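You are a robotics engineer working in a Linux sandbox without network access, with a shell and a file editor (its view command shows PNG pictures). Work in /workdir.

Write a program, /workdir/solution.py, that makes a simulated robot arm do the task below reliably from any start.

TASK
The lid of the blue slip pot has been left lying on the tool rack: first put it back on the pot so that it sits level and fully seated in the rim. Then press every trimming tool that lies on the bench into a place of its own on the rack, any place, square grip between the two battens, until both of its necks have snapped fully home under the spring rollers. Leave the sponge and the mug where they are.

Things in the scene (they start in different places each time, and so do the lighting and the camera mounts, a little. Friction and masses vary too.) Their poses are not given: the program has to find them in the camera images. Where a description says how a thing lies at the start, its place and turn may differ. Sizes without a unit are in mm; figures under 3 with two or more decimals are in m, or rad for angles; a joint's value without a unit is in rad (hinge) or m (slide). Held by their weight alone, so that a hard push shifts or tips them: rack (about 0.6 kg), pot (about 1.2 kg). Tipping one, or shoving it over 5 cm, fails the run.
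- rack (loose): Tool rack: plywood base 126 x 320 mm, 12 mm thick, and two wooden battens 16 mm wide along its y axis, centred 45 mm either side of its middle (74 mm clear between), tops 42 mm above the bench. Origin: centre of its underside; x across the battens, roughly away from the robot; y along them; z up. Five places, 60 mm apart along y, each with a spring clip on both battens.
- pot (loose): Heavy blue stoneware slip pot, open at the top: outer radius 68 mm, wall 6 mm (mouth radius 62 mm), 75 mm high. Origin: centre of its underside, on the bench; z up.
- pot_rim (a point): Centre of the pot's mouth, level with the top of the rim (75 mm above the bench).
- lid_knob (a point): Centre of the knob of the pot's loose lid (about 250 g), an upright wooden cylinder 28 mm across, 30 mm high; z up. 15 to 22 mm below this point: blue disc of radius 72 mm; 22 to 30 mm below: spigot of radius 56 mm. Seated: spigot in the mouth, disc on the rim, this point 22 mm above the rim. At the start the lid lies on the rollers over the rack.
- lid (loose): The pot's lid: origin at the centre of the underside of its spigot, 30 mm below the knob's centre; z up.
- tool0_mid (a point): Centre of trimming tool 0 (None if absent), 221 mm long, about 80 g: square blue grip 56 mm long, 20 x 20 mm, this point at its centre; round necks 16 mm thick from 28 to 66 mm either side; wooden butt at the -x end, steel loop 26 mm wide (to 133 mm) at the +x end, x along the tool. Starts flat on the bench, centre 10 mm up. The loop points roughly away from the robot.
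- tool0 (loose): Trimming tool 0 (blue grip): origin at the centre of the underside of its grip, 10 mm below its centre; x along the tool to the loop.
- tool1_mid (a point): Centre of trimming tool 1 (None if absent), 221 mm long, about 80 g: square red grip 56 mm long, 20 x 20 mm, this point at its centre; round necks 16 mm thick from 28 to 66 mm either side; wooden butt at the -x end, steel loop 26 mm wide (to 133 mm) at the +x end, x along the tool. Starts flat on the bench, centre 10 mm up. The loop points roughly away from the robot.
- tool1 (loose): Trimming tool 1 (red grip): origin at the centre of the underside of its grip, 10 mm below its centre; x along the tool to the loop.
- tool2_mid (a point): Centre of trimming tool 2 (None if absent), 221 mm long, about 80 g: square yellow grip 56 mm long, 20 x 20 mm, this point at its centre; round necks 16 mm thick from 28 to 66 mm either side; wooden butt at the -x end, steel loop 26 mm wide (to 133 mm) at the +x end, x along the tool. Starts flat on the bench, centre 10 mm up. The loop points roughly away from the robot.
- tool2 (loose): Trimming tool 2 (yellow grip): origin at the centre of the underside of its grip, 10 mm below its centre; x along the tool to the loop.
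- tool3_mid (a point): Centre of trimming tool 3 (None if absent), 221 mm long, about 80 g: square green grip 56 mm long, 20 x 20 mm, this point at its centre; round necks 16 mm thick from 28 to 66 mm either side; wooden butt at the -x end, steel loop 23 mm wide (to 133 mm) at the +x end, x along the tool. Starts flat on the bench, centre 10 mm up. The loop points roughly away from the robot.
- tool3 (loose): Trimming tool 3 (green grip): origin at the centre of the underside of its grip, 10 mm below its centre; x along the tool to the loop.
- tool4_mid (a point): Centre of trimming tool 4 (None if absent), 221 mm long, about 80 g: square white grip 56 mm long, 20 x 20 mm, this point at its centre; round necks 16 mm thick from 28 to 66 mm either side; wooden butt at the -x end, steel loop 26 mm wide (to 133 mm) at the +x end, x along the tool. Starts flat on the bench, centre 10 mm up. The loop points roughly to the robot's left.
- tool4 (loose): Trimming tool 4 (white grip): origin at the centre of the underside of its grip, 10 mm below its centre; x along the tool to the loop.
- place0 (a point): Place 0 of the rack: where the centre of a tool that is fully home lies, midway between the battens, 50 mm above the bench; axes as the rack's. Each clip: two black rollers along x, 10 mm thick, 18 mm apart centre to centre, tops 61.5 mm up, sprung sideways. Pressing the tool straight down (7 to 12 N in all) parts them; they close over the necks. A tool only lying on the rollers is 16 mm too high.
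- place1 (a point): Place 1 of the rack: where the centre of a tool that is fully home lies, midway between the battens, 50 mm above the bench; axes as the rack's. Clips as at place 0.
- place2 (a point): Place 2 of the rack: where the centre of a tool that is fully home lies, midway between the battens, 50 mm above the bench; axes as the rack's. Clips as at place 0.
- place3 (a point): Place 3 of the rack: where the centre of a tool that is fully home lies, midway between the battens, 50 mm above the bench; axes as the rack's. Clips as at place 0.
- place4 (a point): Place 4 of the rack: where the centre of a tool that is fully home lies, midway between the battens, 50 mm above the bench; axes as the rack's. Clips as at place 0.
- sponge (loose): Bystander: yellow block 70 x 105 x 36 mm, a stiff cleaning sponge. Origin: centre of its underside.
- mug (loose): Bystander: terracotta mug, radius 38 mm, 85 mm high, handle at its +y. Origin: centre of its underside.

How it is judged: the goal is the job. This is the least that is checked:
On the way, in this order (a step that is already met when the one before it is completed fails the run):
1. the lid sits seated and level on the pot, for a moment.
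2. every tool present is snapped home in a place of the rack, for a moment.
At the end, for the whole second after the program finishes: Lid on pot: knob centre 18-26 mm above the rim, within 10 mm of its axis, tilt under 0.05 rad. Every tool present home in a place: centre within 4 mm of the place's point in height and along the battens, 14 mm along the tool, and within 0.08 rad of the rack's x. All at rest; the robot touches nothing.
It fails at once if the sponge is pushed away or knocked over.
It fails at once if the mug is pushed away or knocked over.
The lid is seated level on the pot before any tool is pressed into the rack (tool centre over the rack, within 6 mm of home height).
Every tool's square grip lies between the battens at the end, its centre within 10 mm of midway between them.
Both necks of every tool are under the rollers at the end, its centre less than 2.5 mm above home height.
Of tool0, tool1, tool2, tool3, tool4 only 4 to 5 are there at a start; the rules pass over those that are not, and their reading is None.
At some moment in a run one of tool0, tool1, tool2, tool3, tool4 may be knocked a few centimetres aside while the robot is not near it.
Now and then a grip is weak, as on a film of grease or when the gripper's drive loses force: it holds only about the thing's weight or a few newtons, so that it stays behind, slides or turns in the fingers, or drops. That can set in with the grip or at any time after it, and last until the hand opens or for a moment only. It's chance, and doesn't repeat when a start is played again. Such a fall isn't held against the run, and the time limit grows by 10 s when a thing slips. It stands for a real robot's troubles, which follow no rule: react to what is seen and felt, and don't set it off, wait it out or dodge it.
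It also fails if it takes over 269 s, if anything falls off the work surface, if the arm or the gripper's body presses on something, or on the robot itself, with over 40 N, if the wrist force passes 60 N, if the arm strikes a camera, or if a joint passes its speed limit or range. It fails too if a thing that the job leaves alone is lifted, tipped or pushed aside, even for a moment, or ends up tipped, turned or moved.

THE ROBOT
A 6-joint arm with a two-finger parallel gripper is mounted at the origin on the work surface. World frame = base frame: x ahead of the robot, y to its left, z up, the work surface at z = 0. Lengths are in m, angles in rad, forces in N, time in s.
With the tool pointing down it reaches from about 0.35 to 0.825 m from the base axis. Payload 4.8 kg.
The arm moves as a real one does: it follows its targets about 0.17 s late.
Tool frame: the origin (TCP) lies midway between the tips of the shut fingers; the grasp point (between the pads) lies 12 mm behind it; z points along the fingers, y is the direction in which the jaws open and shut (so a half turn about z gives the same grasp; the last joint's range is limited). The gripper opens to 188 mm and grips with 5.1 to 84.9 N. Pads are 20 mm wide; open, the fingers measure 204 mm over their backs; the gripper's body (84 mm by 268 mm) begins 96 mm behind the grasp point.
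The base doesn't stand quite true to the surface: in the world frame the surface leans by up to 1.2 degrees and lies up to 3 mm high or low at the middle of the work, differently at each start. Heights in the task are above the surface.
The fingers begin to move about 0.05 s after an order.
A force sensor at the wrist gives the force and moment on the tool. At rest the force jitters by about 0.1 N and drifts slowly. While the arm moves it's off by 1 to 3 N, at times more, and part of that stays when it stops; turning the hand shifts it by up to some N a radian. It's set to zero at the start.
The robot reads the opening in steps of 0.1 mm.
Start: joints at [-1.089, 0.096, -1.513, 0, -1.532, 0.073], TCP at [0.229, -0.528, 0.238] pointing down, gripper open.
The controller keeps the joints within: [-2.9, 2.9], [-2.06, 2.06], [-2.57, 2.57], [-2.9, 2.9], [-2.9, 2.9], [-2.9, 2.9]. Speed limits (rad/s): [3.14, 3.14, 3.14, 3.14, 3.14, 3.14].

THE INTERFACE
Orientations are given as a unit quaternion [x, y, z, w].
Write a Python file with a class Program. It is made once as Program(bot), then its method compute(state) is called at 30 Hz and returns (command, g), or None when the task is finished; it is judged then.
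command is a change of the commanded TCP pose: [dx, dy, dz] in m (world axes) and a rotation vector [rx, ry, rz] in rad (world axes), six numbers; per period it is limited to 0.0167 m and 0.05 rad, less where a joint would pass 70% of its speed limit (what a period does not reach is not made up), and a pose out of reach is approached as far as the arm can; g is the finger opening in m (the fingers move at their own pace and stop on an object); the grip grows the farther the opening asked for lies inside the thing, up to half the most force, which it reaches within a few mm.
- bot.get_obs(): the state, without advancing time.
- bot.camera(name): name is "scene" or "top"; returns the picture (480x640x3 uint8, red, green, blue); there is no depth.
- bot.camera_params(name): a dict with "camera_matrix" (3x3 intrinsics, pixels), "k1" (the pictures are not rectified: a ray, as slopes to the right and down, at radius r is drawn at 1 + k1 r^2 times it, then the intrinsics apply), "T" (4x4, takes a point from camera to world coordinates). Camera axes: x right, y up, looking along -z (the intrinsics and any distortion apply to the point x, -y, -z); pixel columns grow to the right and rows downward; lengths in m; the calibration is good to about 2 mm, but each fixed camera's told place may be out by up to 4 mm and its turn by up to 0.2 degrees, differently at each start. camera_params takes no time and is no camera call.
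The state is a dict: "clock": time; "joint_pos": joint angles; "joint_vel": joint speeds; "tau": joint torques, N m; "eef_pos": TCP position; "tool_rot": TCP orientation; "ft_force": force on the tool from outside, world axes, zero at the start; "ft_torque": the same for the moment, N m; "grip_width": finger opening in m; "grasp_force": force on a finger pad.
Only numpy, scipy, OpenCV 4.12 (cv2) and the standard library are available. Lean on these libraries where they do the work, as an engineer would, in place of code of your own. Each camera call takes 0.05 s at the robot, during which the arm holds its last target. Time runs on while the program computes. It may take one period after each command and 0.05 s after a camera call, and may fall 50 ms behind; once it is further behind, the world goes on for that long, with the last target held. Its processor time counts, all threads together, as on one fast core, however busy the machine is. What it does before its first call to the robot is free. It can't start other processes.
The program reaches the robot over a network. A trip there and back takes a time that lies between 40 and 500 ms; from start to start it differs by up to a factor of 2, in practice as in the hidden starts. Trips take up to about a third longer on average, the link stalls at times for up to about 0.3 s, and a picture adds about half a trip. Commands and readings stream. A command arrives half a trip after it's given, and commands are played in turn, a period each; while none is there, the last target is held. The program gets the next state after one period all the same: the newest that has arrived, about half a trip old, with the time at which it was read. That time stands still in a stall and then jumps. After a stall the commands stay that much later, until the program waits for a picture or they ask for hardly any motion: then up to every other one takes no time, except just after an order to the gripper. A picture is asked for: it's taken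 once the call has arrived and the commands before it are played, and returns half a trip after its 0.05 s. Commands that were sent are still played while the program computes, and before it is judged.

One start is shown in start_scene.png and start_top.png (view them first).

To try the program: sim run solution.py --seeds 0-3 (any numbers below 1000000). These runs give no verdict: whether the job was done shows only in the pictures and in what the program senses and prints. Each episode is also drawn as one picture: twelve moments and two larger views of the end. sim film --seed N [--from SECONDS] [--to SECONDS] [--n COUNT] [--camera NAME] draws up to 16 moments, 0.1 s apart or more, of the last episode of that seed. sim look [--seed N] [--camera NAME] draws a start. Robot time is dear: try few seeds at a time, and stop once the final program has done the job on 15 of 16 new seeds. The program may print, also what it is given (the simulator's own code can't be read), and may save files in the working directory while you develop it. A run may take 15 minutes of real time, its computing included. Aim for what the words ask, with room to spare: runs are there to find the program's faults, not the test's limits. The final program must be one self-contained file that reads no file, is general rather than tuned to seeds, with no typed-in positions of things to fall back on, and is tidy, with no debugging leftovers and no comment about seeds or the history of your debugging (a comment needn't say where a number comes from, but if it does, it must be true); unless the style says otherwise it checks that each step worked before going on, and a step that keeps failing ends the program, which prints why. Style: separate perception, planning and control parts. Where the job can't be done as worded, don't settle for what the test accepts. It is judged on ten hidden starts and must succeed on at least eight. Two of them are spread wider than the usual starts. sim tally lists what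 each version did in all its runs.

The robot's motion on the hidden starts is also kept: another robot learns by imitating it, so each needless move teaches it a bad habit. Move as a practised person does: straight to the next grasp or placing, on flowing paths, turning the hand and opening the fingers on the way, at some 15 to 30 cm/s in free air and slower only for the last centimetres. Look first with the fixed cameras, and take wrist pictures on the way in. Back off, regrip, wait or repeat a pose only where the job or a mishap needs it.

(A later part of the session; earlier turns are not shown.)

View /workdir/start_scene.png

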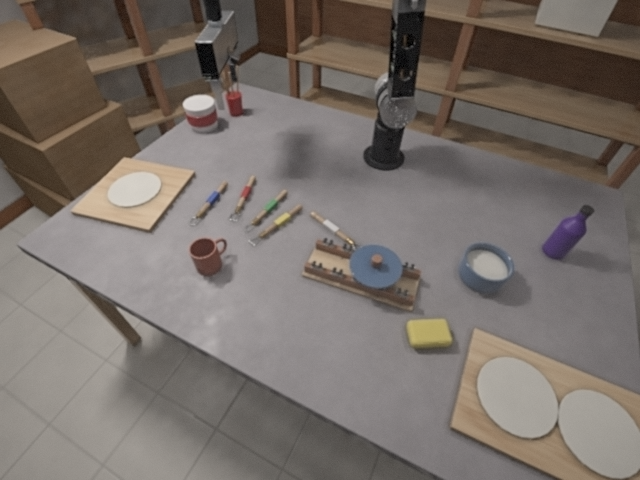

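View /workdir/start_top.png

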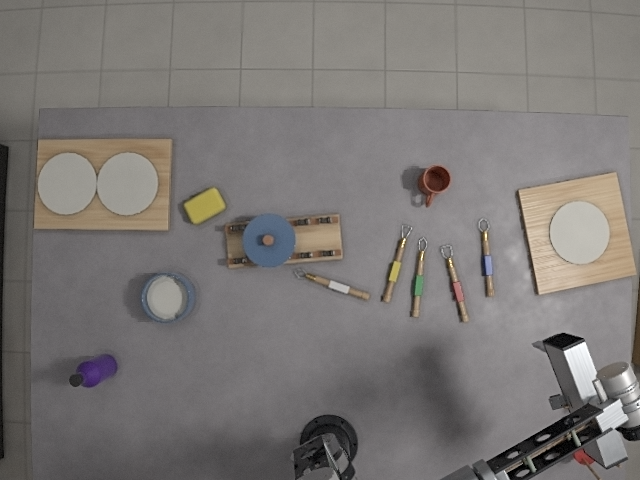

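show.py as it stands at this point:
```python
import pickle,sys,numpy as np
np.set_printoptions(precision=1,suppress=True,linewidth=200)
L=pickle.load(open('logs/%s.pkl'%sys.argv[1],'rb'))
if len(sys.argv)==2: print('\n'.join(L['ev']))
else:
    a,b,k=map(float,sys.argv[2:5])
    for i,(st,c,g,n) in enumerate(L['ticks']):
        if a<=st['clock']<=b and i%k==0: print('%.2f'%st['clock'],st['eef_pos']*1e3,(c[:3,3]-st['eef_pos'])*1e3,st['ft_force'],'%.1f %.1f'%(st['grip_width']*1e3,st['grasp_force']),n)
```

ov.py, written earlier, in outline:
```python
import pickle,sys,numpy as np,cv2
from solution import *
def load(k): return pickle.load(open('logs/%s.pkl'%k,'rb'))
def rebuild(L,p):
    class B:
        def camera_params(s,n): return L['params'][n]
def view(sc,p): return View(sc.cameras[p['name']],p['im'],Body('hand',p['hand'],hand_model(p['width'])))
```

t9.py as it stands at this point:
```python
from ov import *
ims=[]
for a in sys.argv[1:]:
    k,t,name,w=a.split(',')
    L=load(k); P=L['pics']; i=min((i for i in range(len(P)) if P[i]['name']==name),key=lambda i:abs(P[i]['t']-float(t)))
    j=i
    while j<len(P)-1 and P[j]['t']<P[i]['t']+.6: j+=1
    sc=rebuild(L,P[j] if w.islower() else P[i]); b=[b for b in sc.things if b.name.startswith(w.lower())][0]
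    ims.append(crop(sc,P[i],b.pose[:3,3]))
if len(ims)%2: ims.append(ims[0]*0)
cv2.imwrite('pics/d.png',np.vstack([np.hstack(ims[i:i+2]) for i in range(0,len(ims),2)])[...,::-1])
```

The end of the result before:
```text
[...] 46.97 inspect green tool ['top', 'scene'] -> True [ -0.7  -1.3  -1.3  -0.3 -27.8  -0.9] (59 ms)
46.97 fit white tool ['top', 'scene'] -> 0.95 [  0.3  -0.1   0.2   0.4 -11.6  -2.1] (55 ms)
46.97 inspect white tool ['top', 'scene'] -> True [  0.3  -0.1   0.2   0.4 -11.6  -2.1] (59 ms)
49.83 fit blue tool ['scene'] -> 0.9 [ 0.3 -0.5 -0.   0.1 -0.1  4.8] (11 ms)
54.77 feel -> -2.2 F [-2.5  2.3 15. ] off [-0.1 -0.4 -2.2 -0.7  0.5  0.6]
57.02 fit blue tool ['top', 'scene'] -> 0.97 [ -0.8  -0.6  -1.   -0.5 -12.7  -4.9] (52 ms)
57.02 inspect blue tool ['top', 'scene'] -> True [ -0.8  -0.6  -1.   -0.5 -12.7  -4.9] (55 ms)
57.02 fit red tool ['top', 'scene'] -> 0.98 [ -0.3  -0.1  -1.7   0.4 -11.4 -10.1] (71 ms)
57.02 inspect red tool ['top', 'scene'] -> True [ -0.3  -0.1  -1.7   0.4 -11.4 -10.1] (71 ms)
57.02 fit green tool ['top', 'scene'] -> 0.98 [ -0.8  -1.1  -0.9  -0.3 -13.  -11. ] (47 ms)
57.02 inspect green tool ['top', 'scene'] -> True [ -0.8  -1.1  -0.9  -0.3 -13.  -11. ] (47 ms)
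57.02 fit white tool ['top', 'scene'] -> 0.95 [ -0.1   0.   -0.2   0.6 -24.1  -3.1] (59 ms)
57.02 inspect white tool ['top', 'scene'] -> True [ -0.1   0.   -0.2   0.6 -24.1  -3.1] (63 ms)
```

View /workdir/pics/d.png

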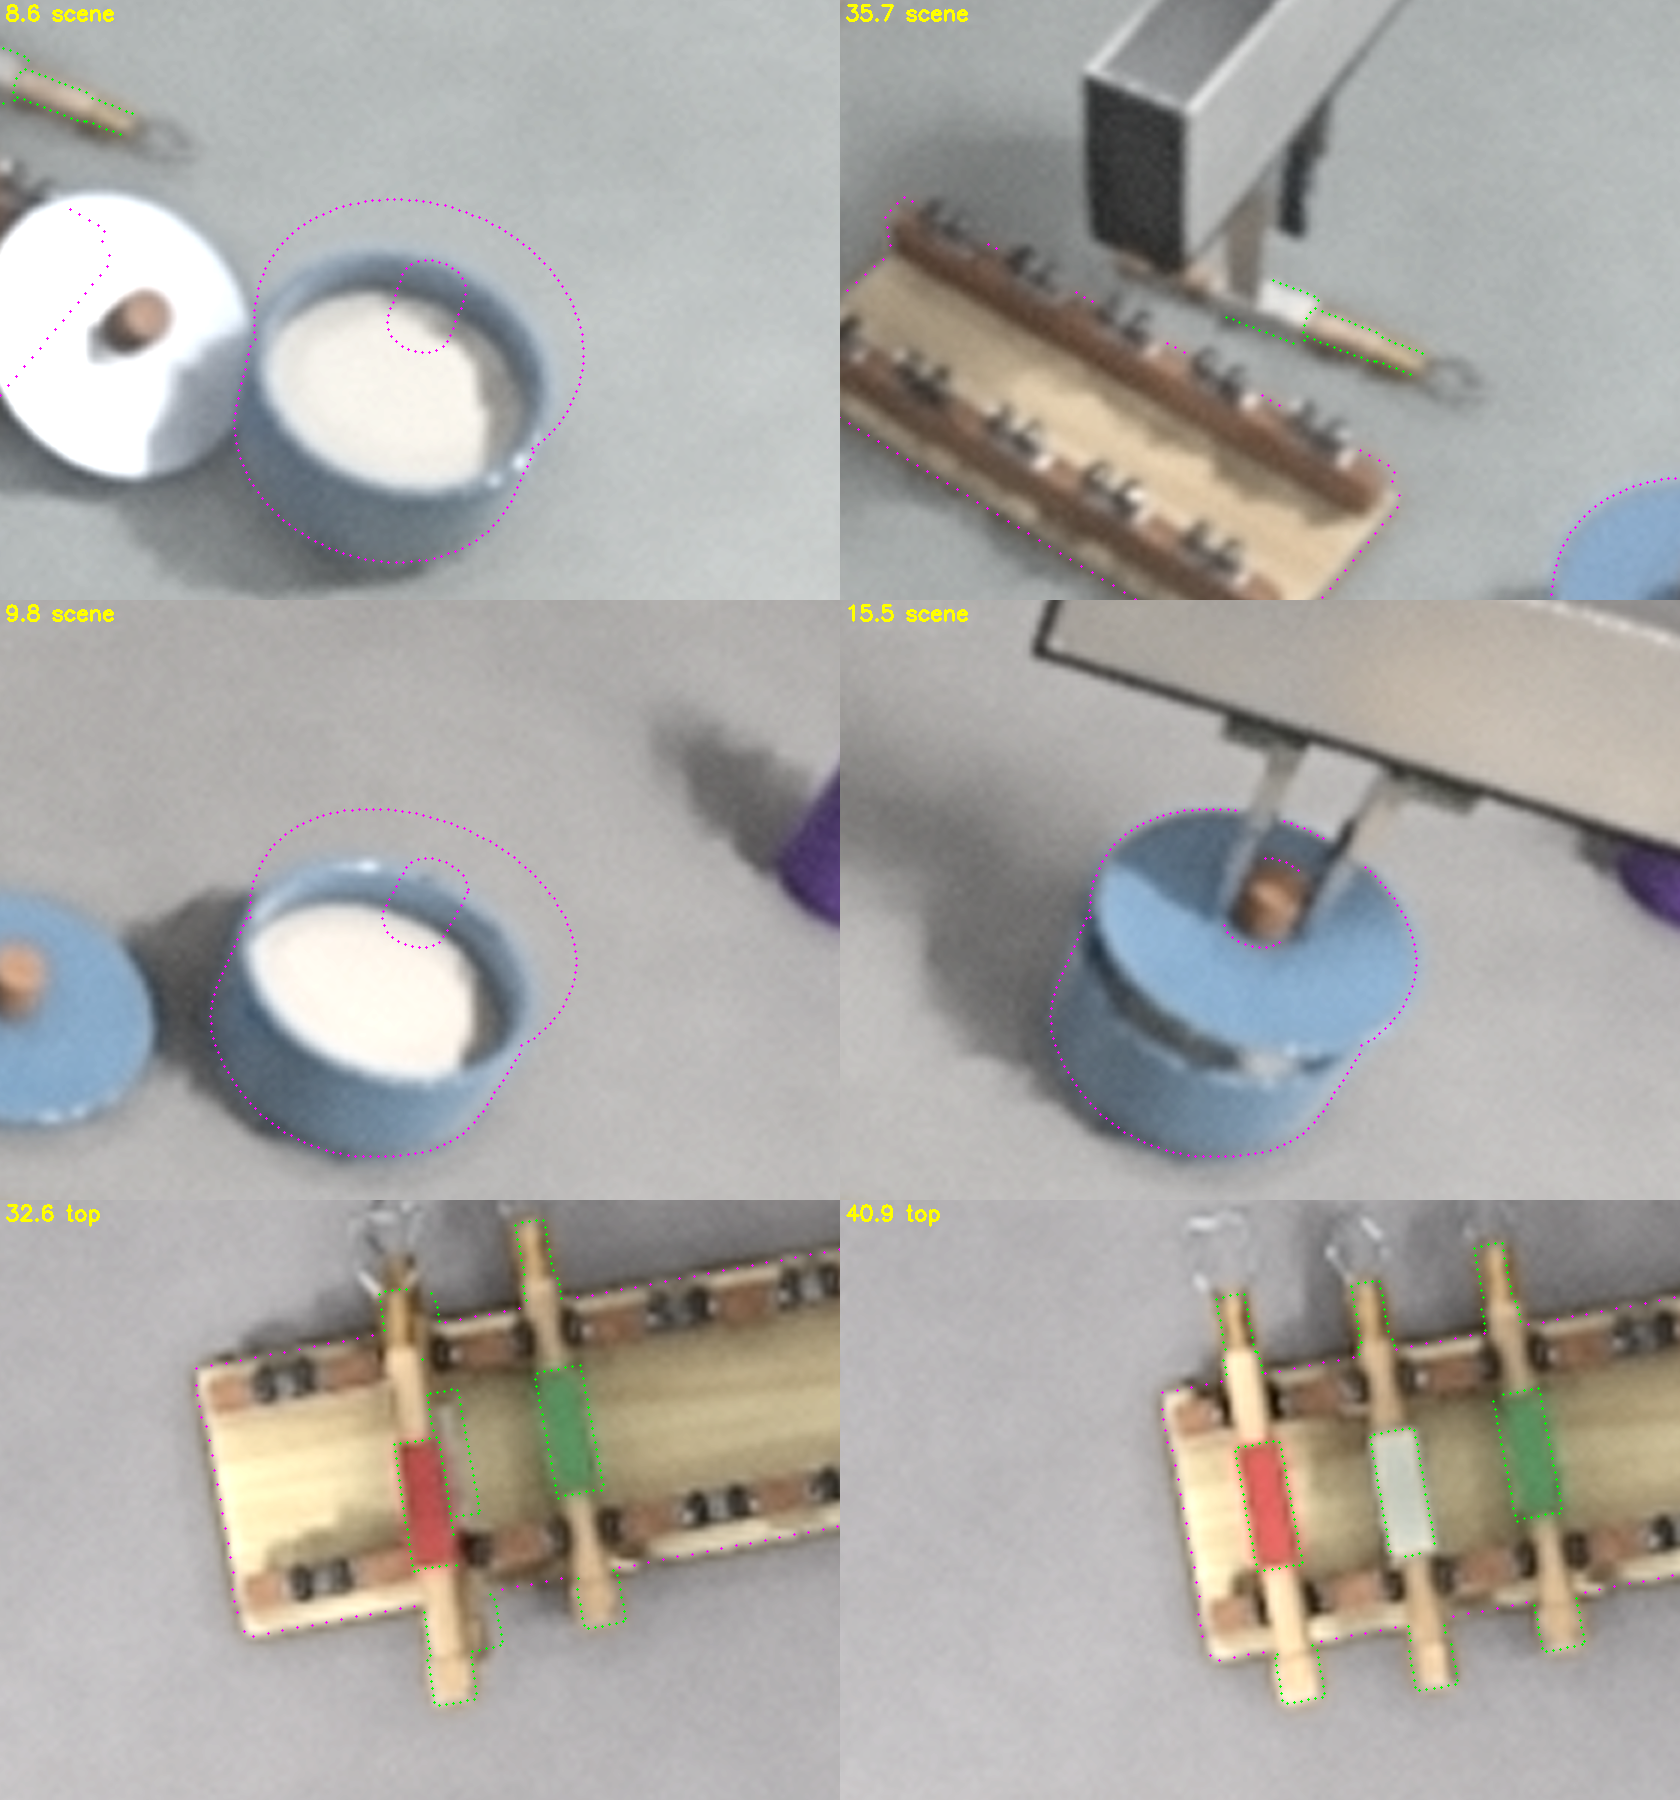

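```bash
cd /workdir; python3 show.py 96302 12.8 19.9 3 | cut -c1-105; echo; python3 show.py 96302 30.4 33 4 | cut -c1-105; echo; python3 show.py 91954 44.1 45.2 2 | cut -c1-105; python3 - <<'E'
from ov import *
np.set_printoptions(precision=1,suppress=True,linewidth=220)
for k in('96302','06117'):
  L=load(k)
  for p in L['pics'][:10]:
    sc=rebuild(L,p) if 'pot' in p['names'] else None
    if sc: print(p['t'],p['name'],coordinates(sc.pot.pose)*1e3,coordinates(sc.lid.pose)*1e3,coordinates(between(p['hand'],sc.lid.pose))*1e3)
E
```

```text
12.81 [477.5 258.5  35.2] [-0.6  0.1 -2.8] [-0.2  0.1  0.5] 60.0 0.0 pick/lower_around/fd/feel_down
12.90 [477.5 258.6  34. ] [-0.7  0.1 -2.8] [-0.3  0.1  0.1] 60.0 0.0 pick/lower_around/fd/feel_down
13.00 [477.5 258.5  32.6] [-0.7  0.1 -2.7] [-0.1 -0.2  0. ] 60.0 0.0 pick/lower_around/fd/feel_down
13.10 [477.5 258.5  31.2] [-0.7  0.1 -2.8] [0.2 0.1 0.1] 60.0 0.0 pick/lower_around/fd/feel_down
13.20 [477.6 258.6  29.9] [-0.7  0.1 -2.8] [-0.1 -0.2 -0. ] 60.0 0.0 pick/lower_around/fd/feel_down
13.30 [477.6 258.6  28.5] [-0.7  0.1 -2.3] [-0.3  0.3  0.3] 60.0 0.0 pick/wait
13.40 [477.6 258.6  27.2] [-0.7  0.1 -1. ] [-0.  -0.2  0.1] 60.0 0.0 pick/grip_firmly/wait_until
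13.50 [477.5 258.5  26.1] [-0.7  0.1  0.1] [-0.2 -0.2  0. ] 46.8 0.0 pick/grip_firmly/wait_until
13.60 [477.4 258.4  25.8] [-0.5  0.2  0.6] [-1.4  0.9  0.7] 27.2 42.5 seat_lid/travel/follow/follow
13.70 [477.4 258.4  25.8] [-0.5  0.3  4.9] [ 0.1 -0.3  0.9] 27.2 42.5 seat_lid/travel/follow/follow
13.80 [477.4 258.4  25.8] [-0.5  0.3 19.1] [ 0.1 -0.3  0.9] 27.2 42.5 seat_lid/travel/follow/follow
13.89 [477.4 258.4  25.8] [-0.5  0.2 37.4] [0.6 0.  0.6] 27.2 42.4 seat_lid/travel/follow/follow
13.99 [471.7 255.   30.5] [ 5.2  3.7 51.1] [-0.9 -0.6 -4.8] 27.2 42.4 seat_lid/travel/follow/follow
14.10 [474.  256.5  49.2] [ 2.9  2.2 51. ] [ 1.2 -0.4 -1.8] 27.2 42.5 seat_lid/travel/follow/follow
14.20 [477.4 258.8  67.9] [-0.6  0.2 48.7] [ 0.1  0.  -1.4] 27.2 42.4 seat_lid/travel/follow/follow
14.31 [477.1 258.6  87.5] [-1.5  4.3 36.6] [ 0.9  1.  -2.9] 27.2 42.4 seat_lid/travel/follow/follow
14.40 [477.5 258.9 103.2] [-5.7 16.7 21.3] [ 0.5 -0.7 -2. ] 27.2 42.4 seat_lid/travel/follow/follow
14.50 [477.7 259.8 115.4] [-12.3  37.1   8.6] [ 0.2 -0.9 -0.8] 27.2 42.4 seat_lid/travel/follow/follow
14.60 [476.4 264.2 121.1] [-18.6  57.7   2.2] [ 2.  -3.5 -2.3] 27.2 42.5 seat_lid/travel/follow/follow
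14.71 [468.4 285.9 124.8] [-18.2  61.3  -2.2] [ 0.9  0.7 -1.9] 27.2 42.4 seat_lid/travel/follow/follow
14.81 [461.6 308.4 124.8] [-19.1  64.   -3. ] [ 0.5 -0.9 -1.8] 27.2 42.4 seat_lid/travel/follow/follow
14.91 [454.  333.1 124.2] [-18.5  62.5  -3.1] [-1.3  0.1 -1.7] 27.2 42.4 seat_lid/travel/follow/follow
14.99 [447.7 354.2 123.6] [-17.   57.4  -3. ] [-1.3 -0.6 -2. ] 27.2 42.5 seat_lid/travel/follow/follow
15.10 [439.5 381.  122.8] [-10.7  37.   -2.3] [-1.8  1.5 -1.6] 27.2 42.5 seat_lid/travel/follow/follow
15.20 [432.  404.4 122.2] [-3.5 14.5 -1.7] [-3.9  6.5 -2.6] 27.2 42.4 seat_lid/travel/follow/follow
15.30 [430.4 414.3 121.5] [-1.9  4.6 -1. ] [-0.3  1.2 -1.6] 27.2 42.4 seat_lid/arrive/wait_until
15.65 [429.3 418.7 120. ] [-0.8  0.1  0.2] [-0.   0.2 -1.1] 27.7 15.4 seat_lid/slide/follow/follow
15.76 [429.2 418.6 119.9] [-0.6 -0.  -2.5] [-0.1  0.1 -1.6] 27.1 42.4 seat_lid/slide/follow/follow
15.85 [429.2 418.6 119.7] [-0.5 -0.5 -7.7] [-0.3  0.2 -1.6] 27.1 42.5 seat_lid/slide/follow/follow
15.96 [429.2 418.6 119. ] [ -0.3  -1.  -11.9] [ 0.2  0.2 -1.3] 27.1 42.4 seat_lid/slide/follow/follow
16.05 [430.  419.1 116.6] [ -1.1  -1.6 -11.2] [ 0.   0.2 -0.7] 27.1 42.5 seat_lid/slide/follow/follow
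16.15 [430.  419.1 111. ] [-1.1 -1.6 -5.6] [-0.4 -0.1 -2.7] 27.1 42.5 seat_lid/fd/feel_down
16.26 [429.4 418.4 107. ] [-0.5 -0.9 -2.5] [-0.  -0.1 -2.6] 27.1 42.5 seat_lid/fd/feel_down
16.35 [429.3 418.3 105.8] [-0.4 -0.8 -2.8] [ 0.3  0.  -1.9] 27.1 42.5 seat_lid/fd/feel_down
16.45 [429.3 418.3 104.8] [-0.4 -0.8 -2.9] [ 0.1  0.2 -2.1] 27.1 42.5 seat_lid/fd/feel_down
16.55 [429.2 418.1 103.3] [-0.2 -0.6 -2.8] [ 0.3 -0.3 -2.1] 27.1 42.5 seat_lid/fd/feel_down
16.65 [429.1 418.1 101.9] [-0.2 -0.5 -2.8] [ 0.  -0.  -1.9] 27.1 42.4 seat_lid/fd/feel_down
16.76 [429.1 418.1 100.5] [-0.2 -0.5 -2.7] [-0.4 -0.4 -1.9] 27.1 42.4 seat_lid/fd/feel_down
16.79 [429.1 418.1 100. ] [-0.1 -0.5 -3.1] [-0.2 -0.3 -2.1] 27.1 42.4 seat_lid/fd/feel_down
16.95 [429.2 418.1  99.8] [0. 0. 0.] [-1.1  0.5  6. ] 27.1 42.5 seat_lid/recoil
17.05 [429.2 418.1  99.7] [ 0.  -0.   0.1] [-1.3  0.6  8. ] 27.1 42.5 seat_lid/slide/follow/follow
17.15 [429.2 418.1  99.7] [ 0.7 -0.7  1.4] [-2.   0.3 10.2] 27.1 42.5 seat_lid/slide/follow/follow
17.19 [429.2 418.1  99.7] [ 2.3 -2.2  4.4] [-2.   0.1 10.2] 27.1 42.5 seat_lid/slide/follow/follow
17.35 [429.2 418.1  99.7] [ 3.  -2.9  5.7] [-2.3  0.6 10.1] 27.1 42.5 seat_lid/slide/follow/follow
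17.45 [429.4 417.9  99.7] [-0.2  0.2  0. ] [-2.1  1.8  8.5] 27.1 42.5 seat_lid/recoil/wait
17.56 [430.6 416.6  99.7] [-1.3  1.3  0.1] [-0.4  0.6  4.1] 27.1 42.5 seat_lid/slide/follow/follow
17.65 [430.7 416.5  99.8] [ 0.4 -0.3  1.8] [-0.6  0.3  3.7] 27.1 42.5 seat_lid/slide/follow/follow
17.75 [430.7 416.5  99.8] [ 3.2 -3.1  4.6] [-0.7  0.1  3.6] 27.1 42.5 seat_lid/slide/follow/follow
17.86 [430.7 416.5  99.8] [ 4.3 -4.1  5.6] [-1.   0.6  3.9] 27.1 42.5 seat_lid/slide/follow/follow
17.95 [432.  415.3  99.7] [-0.7  0.7 -0. ] [-1.   0.7  2.5] 27.1 42.5 seat_lid/recoil/wait
18.05 [433.8 413.2  99.9] [-2.4  2.7  0. ] [ 0.6 -0.3 -1.7] 27.1 42.4 seat_lid/slide/follow/follow
18.15 [434.4 412.2  99.9] [-1.   1.6  1.7] [-0.4  0.3 -2. ] 27.1 42.4 seat_lid/slide/follow/follow
18.25 [434.2 413.3  99.9] [ 2.4 -2.6  4.5] [ 0.2  0.6 -1.7] 27.1 42.5 seat_lid/slide/follow/follow
18.36 [433.8 413.9  99.9] [ 3.9 -4.4  5.5] [-0.1  0.2 -1.7] 27.1 42.4 seat_lid/slide/follow/follow
18.45 [434.1 413.7 100. ] [ 3.7 -4.2  3.7] [-0.6  1.6 -2.1] 27.1 42.4 seat_lid/fd/feel_down
18.55 [435.  411.8 101.1] [ 2.8 -2.2  0.1] [-2.8  2.8 -2.7] 27.1 42.4 seat_lid/fd/feel_down
18.65 [435.9 410.4 101.6] [ 1.9 -0.8 -2.6] [-1.6  1.4 -2.2] 27.1 42.5 seat_lid/fd/feel_down
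18.75 [436.6 409.8 101.6] [ 1.3 -0.1 -3.1] [-1.9  1.9 -2.1] 27.1 42.5 seat_lid/fd/feel_down
18.85 [437.1 409.3 101.6] [ 0.8  0.3 -3.2] [-1.7  2.  -2.2] 27.1 42.5 seat_lid/fd/feel_down
18.95 [438.1 409.8 101.6] [-0.3 -0.2 -3.2] [-2.2  1.6 -2.1] 27.1 42.4 seat_lid/fd/feel_down
18.97 [438.4 409.9 101.6] [-0.5 -0.3 -3.2] [-2.2  1.3 -2.3] 27.1 42.4 seat_lid/fd/feel_down
19.15 [439.2 410.4 100.9] [-1.3 -0.8 -2.9] [-2.6  1.5 -1.3] 27.1 42.4 seat_lid/fd/feel_down
19.26 [439.1 410.3 100.3] [-1.2 -0.7 -3.1] [-2.7  1.6 -1.2] 27.1 42.4 seat_lid/fd/feel_down
19.35 [439.  410.2  99.7] [-1.2 -0.6 -3.4] [-2.9  2.   1.3] 27.1 42.5 seat_lid/fd/feel_down
19.45 [439.1 410.2  99.7] [ 0. -0.  0.] [-3.6  1.3  6.5] 27.1 42.5 seat_lid/recoil/wait
19.55 [439.1 410.2  99.6] [ 0.3 -0.2  0.7] [-4.9  0.6 10.3] 27.1 42.5 seat_lid/slide/follow/follow
19.65 [439.1 410.2  99.6] [ 1.5 -1.   3.5] [-5.   0.5 10.2] 27.1 42.5 seat_lid/slide/follow/follow
19.75 [439.1 410.2  99.6] [ 2.5 -1.7  5.6] [-5.8  1.4 10.4] 27.1 42.5 seat_lid/slide/follow/follow
19.86 [440.1 409.7  99.7] [0. 0. 0.] [-2.9  3.1  2.1] 27.1 42.5 seat_lid/recoil

30.63 [436.5 410.6 121.3] [-0.6  1.6 -0.3] [-0.4 -0.1 -2.1] 27.2 42.4 seat_lid/slide/follow/follow
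30.63 [436.5 410.6 121.3] [-0.6  1.5 -4.7] [-0.4 -0.1 -2.1] 27.2 42.4 seat_lid/slide/follow/follow
30.90 [436.5 410.7 121. ] [ -0.5   1.3 -11.6] [-0.2 -0.3 -2. ] 27.2 42.4 seat_lid/slide/follow/follow
31.04 [436.5 410.7 120.9] [ -0.4   1.2 -14.6] [-0.2 -0.1 -2.1] 27.2 42.4 seat_lid/slide/follow/follow
31.17 [436.4 410.7 120.1] [ -0.4   1.2 -13.8] [-0.2 -0.4 -2. ] 27.2 42.4 seat_lid/fd/feel_down
31.30 [437.5 411.7 115.5] [-1.4  0.2 -9.3] [ 0.6 -0.3 -1.8] 27.2 42.4 seat_lid/fd/feel_down
31.43 [437.1 411.3 109.1] [-1.   0.6 -3. ] [ 0.2 -0.3 -2. ] 27.2 42.5 seat_lid/fd/feel_down
31.57 [436.8 411.  106.9] [-0.7  0.9 -2.8] [-0.2  0.  -2.3] 27.2 42.4 seat_lid/fd/feel_down
31.70 [436.7 410.9 105.9] [-0.7  1.  -3. ] [-0.   0.2 -1.8] 27.2 42.4 seat_lid/fd/feel_down
31.83 [436.6 410.7 104.2] [-0.5  1.2 -2.8] [ 0.2  0.1 -2.2] 27.2 42.4 seat_lid/fd/feel_down
31.97 [436.6 410.7 102.8] [-0.5  1.3 -2.8] [-0.5  0.3 -2.2] 27.2 42.4 seat_lid/fd/feel_down
32.10 [436.5 410.7 101.2] [-0.4  1.3 -2.8] [-0.4  0.  -2.3] 27.2 42.4 seat_lid/fd/feel_down
32.23 [436.6 410.7  99.7] [-0.4  1.3 -2.9] [-0.2  0.2 -1.8] 27.2 42.4 seat_lid/fd/feel_down
32.37 [436.6 410.7  98.2] [-0.4  1.3 -2.9] [ 0.2  0.3 -1.9] 27.2 42.4 seat_lid/fd/feel_down
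32.48 [436.6 410.7  97. ] [-0.4  1.3 -3. ] [-0.4  0.  -1.9] 27.2 42.4 seat_lid/fd/feel_down
32.63 [436.7 410.8  95.6] [-0.5  1.3 -3.2] [-0.6 -0.4  0.1] 27.2 42.4 seat_lid/fd/feel_down
32.77 [436.7 410.7  95.6] [-0.  0.  0.] [-1.3  0.2  5.1] 27.2 42.4 seat_lid/release/let_go/wait

44.10 [542.6  63.8  60.7] [-0.1  0.8 -3.9] [-0.1  1.1  5.9] 2.0 3.6 push_home/touch_top/fd/feel_down
44.17 [542.6  63.8  60.7] [-0.1  0.8 -4.5] [0.  1.4 7.9] 2.0 4.4 push_home/touch_top/fd/feel_down
44.23 [542.7  63.8  60.6] [-0.1  0.8 -5.2] [-1.9  1.1 13.2] 2.0 7.1 push_home/touch_top/fd/feel_down
44.30 [542.6  63.8  60.5] [ 0. -0.  0.] [-3.2  1.  17.7] 2.0 9.4 push_home/touch_top/recoil/wait
44.37 [542.7  63.8  60.5] [-0.  -0.   0.2] [-4.3  0.8 21.1] 2.0 11.1 pick/travel/follow/follow
44.43 [542.7  63.8  60.5] [-0.  -0.   2.1] [-4.5  0.8 21.7] 2.0 11.4 pick/travel/follow/follow
44.50 [542.7  63.8  60.5] [-0.  -0.   7.7] [-4.5  0.8 21.7] 2.0 11.4 pick/travel/follow/follow
44.57 [542.6  63.8  60.5] [-0.  -0.3 14.4] [-2.5  1.  20.3] 2.0 10.7 pick/travel/follow/follow
44.62 [542.6  63.8  60.5] [-0.5 -2.3 18.1] [ 0.2  1.1 16.5] 2.0 8.8 pick/travel/follow/follow
44.70 [542.6  63.9  60.7] [-1.7 -7.7 18.6] [0.2 0.3 3. ] 2.0 2.3 pick/travel/follow/follow
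44.77 [540.4  63.7  62.1] [ 0.2 -3.8  3.5] [-0.3  1.3 -3.6] 2.0 0.0 pick/travel/follow/follow/recoil
44.83 [537.8  62.9  67. ] [ 3.1  0.8 -7.8] [ 0.3  0.5 -1.4] 2.0 0.0 pick/travel/follow/follow/recoil/wait
44.90 [537.7  60.   71.3] [  3.2   3.7 -12.2] [-0.3  0.2  0.1] 2.0 0.0 brake
44.97 [539.4  57.   70.5] [  1.5   6.7 -11.4] [-0.2  0.5 -3.2] 2.0 0.0 brake
45.03 [542.5  56.3  67.8] [-1.6  7.4 -8.6] [ 1.  -1.6 -1.5] 2.0 0.0 survey/travel/follow/follow
45.10 [544.8  59.5  64.4] [-3.9  4.2 -3.4] [-0.4  1.1 -1.7] 2.0 0.0 survey/travel/follow/follow
45.17 [544.4  61.8  62.4] [-3.5  1.9  4.7] [-0.1  1.6 -1.1] 2.0 0.0 survey/travel/follow/follow
9.5417 top [429.9 419.2   3.8  14.3  -9.2 -13. ] [429.9 414.7 129.2  21.8 -10.5  -5.7] [124.8 205.5 -50.6  22.2 -11.9  -6.4]
9.7583 scene [429.9 419.2   3.8  14.3  -9.2 -13. ] [429.9 414.7 129.2  21.8 -10.5  -5.7] [123.4 204.6 -51.3  19.5  -8.9  -6.1]
15.5 scene [428.8 420.2   3.6  14.   -8.7  -9.6] [428.5 418.6 126.4  16.8 -10.6 -10.5] [-0.5  0.   6.1  0.   0.8 -0. ]
23.7833 top [429.2 418.8   4.   14.1  -7.6  -9.1] [478.1 262.  125.2  15.5  -9.8  -9.5] [152.9  84.2 -54.6  14.1  -8.6 -12. ]
23.8917 scene [429.2 418.8   4.   14.1  -7.6  -9.1] [478.1 262.  125.2  15.5  -9.8  -9.5] [152.6  84.8 -54.5  14.2  -8.6 -10.9]
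30.6 scene [436.4 413.5   4.2  14.9  -8.3   6. ] [436.3 410.5 127.3  15.6  -8.8   1.6] [-0.2  0.   5.9 -0.   0.1 -0. ]
32.9667 top [436.5 413.3   4.2  14.9  -8.2   6.1] [436.3 410.7 101.6  14.2  -8.4   3. ] [-0.4  0.3  7.4  0.8  0.6 -0. ]
36.7167 scene [436.5 413.3   4.2  14.9  -8.2   6.1] [436.4 410.7 101.2  14.9  -8.2   6.1] [ 364.3  629.4   56.2    4.1    0.8 -469.4]
8.4417 top [558.2 272.4   4.3  14.8  -1.5  -9.8] [557.4 182.  132.2  16.9  -6.6  -8. ] [215.7  41.1 -47.3  17.2  -8.6  -7.9]
8.5667 scene [558.2 272.4   4.3  14.8  -1.5  -9.8] [557.4 182.  132.2  16.9  -6.6  -8. ] [215.4  40.9 -47.4  16.8  -7.8  -7.9]
15.0667 scene [558.  273.1   4.4  14.1  -2.5  -6.1] [558.1 272.8 127.7  12.8  -5.   -3. ] [ 1.   0.   6.5 -0.  -0.5 -0. ]
23.3917 top [558.2 272.3   4.5  14.   -2.5  -6.1] [ 571.9  152.   103.8 -423.1  101.3  -25.5] [ 213.3   58.7  -76.1 -423.3  102.8  -25.8]
23.5167 scene [558.2 272.3   4.5  14.   -2.5  -6.1] [ 571.9  152.   103.8 -423.1  101.3  -25.5] [ 213.3   58.5  -76.  -423.6  102.9  -25.8]
30.9167 scene [557.1 280.5   4.8  14.4  -1.4  -9.6] [556.8 280.3 127.8  14.5  -2.2  -7. ] [-0.3  0.   6.3  0.   0.8  0. ]
33.325 top [557.  280.8   4.7  14.4  -1.4  -9.5] [557.3 279.9 100.2  15.8  -2.6 -10. ] [-0.3  0.1  7.4 -0.4  1.5  0.2]
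35.725 scene [557.  280.8   4.7  14.4  -1.4  -9.5] [557.3 279.9 101.7  14.4  -1.4  -9.5] [  288.4  -119.4    51.1     0.2    -0.9 -1531.5]
```

```bash
cd /workdir; python3 show.py 91954 35.5 39 3 | cut -c1-105; python3 t9.py 91954,34.5,scene,RED 91954,38.7,top,RED 91954,41,scene,red 91954,36.7,top,RED;  python3 - <<'E'
from ov import *
np.set_printoptions(precision=1,suppress=True,linewidth=220)
L=load('91954')
for p in L['pics']:
  if 30<p['t']<48:
    sc=rebuild(L,p); t=sc.tools[1]; print(p['t'],p['name'],coordinates(sc.rack.pose)*1e3,coordinates(between(sc.place(4),t.pose))*1e3,coordinates(between(p['hand'],t.pose))*1e3)
E
```

View /workdir/pics/d.png

```text
35.55 [531.   12.5  79. ] [ 0.2  0.3 -2.8] [-0.   1.  -1.3] 44.0 0.0 pick/lower_around/fd/feel_down
35.65 [531.   12.6  77.7] [ 0.2  0.2 -2.8] [-0.1  0.8 -1.2] 44.0 0.0 pick/lower_around/fd/feel_down
35.75 [530.9  12.6  76.5] [ 0.2  0.2 -2.8] [ 0.   0.9 -1.1] 44.0 0.0 pick/lower_around/fd/feel_down
35.85 [530.9  12.6  75.2] [ 0.2  0.2 -2.8] [-0.   1.4 -1.2] 44.0 0.0 pick/lower_around/fd/feel_down
35.95 [530.8  12.6  73.9] [ 0.2  0.2 -2.8] [-0.3  1.  -0.6] 44.0 0.0 pick/lower_around/fd/feel_down
36.05 [530.8  12.6  72.7] [ 0.2  0.2 -2.8] [-0.1  1.1 -1.1] 44.0 0.0 pick/lower_around/fd/feel_down
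36.15 [530.7  12.6  71.4] [ 0.2  0.2 -2.8] [-0.2  1.1 -1.5] 44.0 0.0 pick/lower_around/fd/feel_down
36.25 [530.7  12.5  70.2] [ 0.2  0.2 -2.8] [-0.4  1.2 -1.3] 44.0 0.0 pick/lower_around/fd/feel_down
36.35 [530.6  12.5  68.9] [ 0.2  0.2 -2.8] [-0.1  0.9 -1.2] 44.0 0.0 pick/lower_around/fd/feel_down
36.45 [530.6  12.5  67.7] [ 0.2  0.2 -2.8] [-0.3  0.9 -0.9] 44.0 0.0 pick/lower_around/fd/feel_down
36.55 [530.6  12.5  66.4] [ 0.2  0.2 -2.4] [-0.1  1.2 -1.6] 44.0 0.0 pick/wait
36.79 [530.4  12.4  63.9] [0.3 0.4 0.2] [-0.1 -1.1 -1.7] 23.5 0.1 pick/grip_firmly/wait_until
36.89 [530.5  12.4  63.8] [0.3 0.3 2.3] [-0.5  0.7 -0.1] 19.8 42.4 press/travel/follow/follow
36.99 [530.5  12.4  63.8] [ 0.3  0.4 12.9] [-0.4  0.7  0.1] 19.8 42.4 press/travel/follow/follow
37.09 [530.5  12.4  63.8] [ 0.5  1.4 23.5] [ 0.5  0.5 -0.3] 19.8 42.4 press/travel/follow/follow
37.19 [526.5  12.1  65.9] [ 5.9  8.8 23.4] [-0.8  1.2 -4.8] 19.8 42.4 press/travel/follow/follow
37.28 [526.3  12.3  75.8] [ 9.3 25.  13.6] [-0.7  0.8 -1.4] 19.8 42.4 press/travel/follow/follow
37.39 [531.1  17.6  83.8] [ 8.2 38.2  5. ] [ 0.3  1.9 -1.2] 19.8 42.4 press/travel/follow/follow
37.49 [533.5  29.5  86.6] [ 7.9 36.5 -3.8] [ 1.2  1.2 -2.3] 19.8 42.4 press/travel/follow/follow
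37.59 [535.8  45.1  88.6] [  6.   23.2 -17.3] [ 0.4  2.7 -1. ] 19.8 42.4 press/travel/follow/follow
37.68 [539.9  59.6  88. ] [  1.9   8.8 -22.7] [ 0.4  1.6 -0.4] 19.8 42.4 press/travel/follow/follow
37.79 [543.8  69.4  81.3] [ -2.   -1.  -16.5] [ 1.2  1.1 -1.2] 19.8 42.4 press/fd/feel_down
37.89 [542.9  70.7  72. ] [-1.1 -2.3 -7.2] [ 0.   1.7 -2.5] 19.8 42.4 press/fd/feel_down
37.98 [542.2  70.1  67.6] [-0.4 -1.8 -5. ] [-0.3  1.1 -2.8] 19.8 42.4 press/fd/feel_down
38.09 [542.   70.1  65.7] [-0.2 -1.8 -5.5] [-0.2  1.  -2.1] 19.8 42.4 press/fd/feel_down
38.19 [541.8  70.   63.8] [-0.1 -1.6 -5.8] [ 0.3  1.2 -2.6] 19.8 42.4 press/fd/feel_down
38.29 [541.6  69.7  61.6] [ 0.1 -1.3 -5.8] [0.9 1.2 2.6] 19.8 42.4 press/fd/feel_down
38.39 [541.6  69.3  61.3] [ 0.1 -1.  -6.3] [ 0.7  1.2 10.2] 19.8 42.4 press/fd/feel_down
38.49 [541.9  68.9  60.9] [-0.2  0.3  0.3] [ 0.4  0.7 15.4] 19.8 42.4 press/recoil/wait
38.59 [542.3  67.2  58.2] [-0.6  2.1  2.9] [ 1.4 -0.9  2.3] 19.8 42.4 press/release/wait_open/wait_until
38.83 [540.2  69.2  57.5] [1.5 0.  3.6] [-0.5  4.7 -1.5] 36.5 0.0 brake
38.93 [539.9  67.6  57.5] [1.8 1.7 4.2] [ 0.3  0.5 -1.2] 37.9 0.0 survey/travel/follow/follow
32.5667 top [561.1 -50.8  -2.6   2.7   9.1 165.8] [ 0.7 -1.2 33.4  0.7 -8.1  1.4] [175.   20.5 -98.4   1.7   2.3 168.4]
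32.6917 scene [561.1 -50.8  -2.6   2.7   9.1 165.8] [ 0.7 -1.2 33.4  0.7 -8.1  1.4] [175.2  20.5 -98.3   1.9   2.2 168.3]
34.1167 scene [561.2 -50.7  -2.8   2.7   9.4 165.2] [-20.2 -52.2  18.9  -0.6  27.8 -32.9] [  3.2   1.5 -30.7   1.8   3.5   6.3]
36.725 top [561.2 -50.7  -2.8   2.7   9.4 165.2] [-20.2 -52.2  18.9  -0.6  27.8 -32.9] [ 0.4  0.2  2.3  1.1  0.  -0.5]
38.7333 top [561.2 -49.9  -2.8   2.3   9.6 163.3] [ 0.1 -0.3 15.2 -4.3 -0.3  2.4] [ 0.9  2.1  5.3 -0.1 -0.4  4.3]
40.8667 top [561.2 -49.9  -2.8   2.3   9.6 163.3] [ 0.1 -0.3 15.2 -4.3 -0.3  2.4] [ 176.4   20.8 -116.8   -1.1    7.8  163.9]
41.05 scene [561.2 -49.9  -2.8   2.3   9.6 163.3] [ 0.1 -0.3 15.2 -4.3 -0.3  2.4] [ 176.7   20.8 -116.5   -1.1    7.5  164. ]
46.8417 top [561.9 -53.8  -2.9   1.8   9.7 165.4] [0.5 0.  0.  0.  0.  0. ] [ 175.9   22.2 -131.9    1.9    9.   167. ]
46.9667 scene [561.9 -53.8  -2.9   1.8   9.7 165.4] [0.5 0.  0.  0.  0.  0. ] [ 176.    22.4 -131.8    2.     9.   167.1]
```

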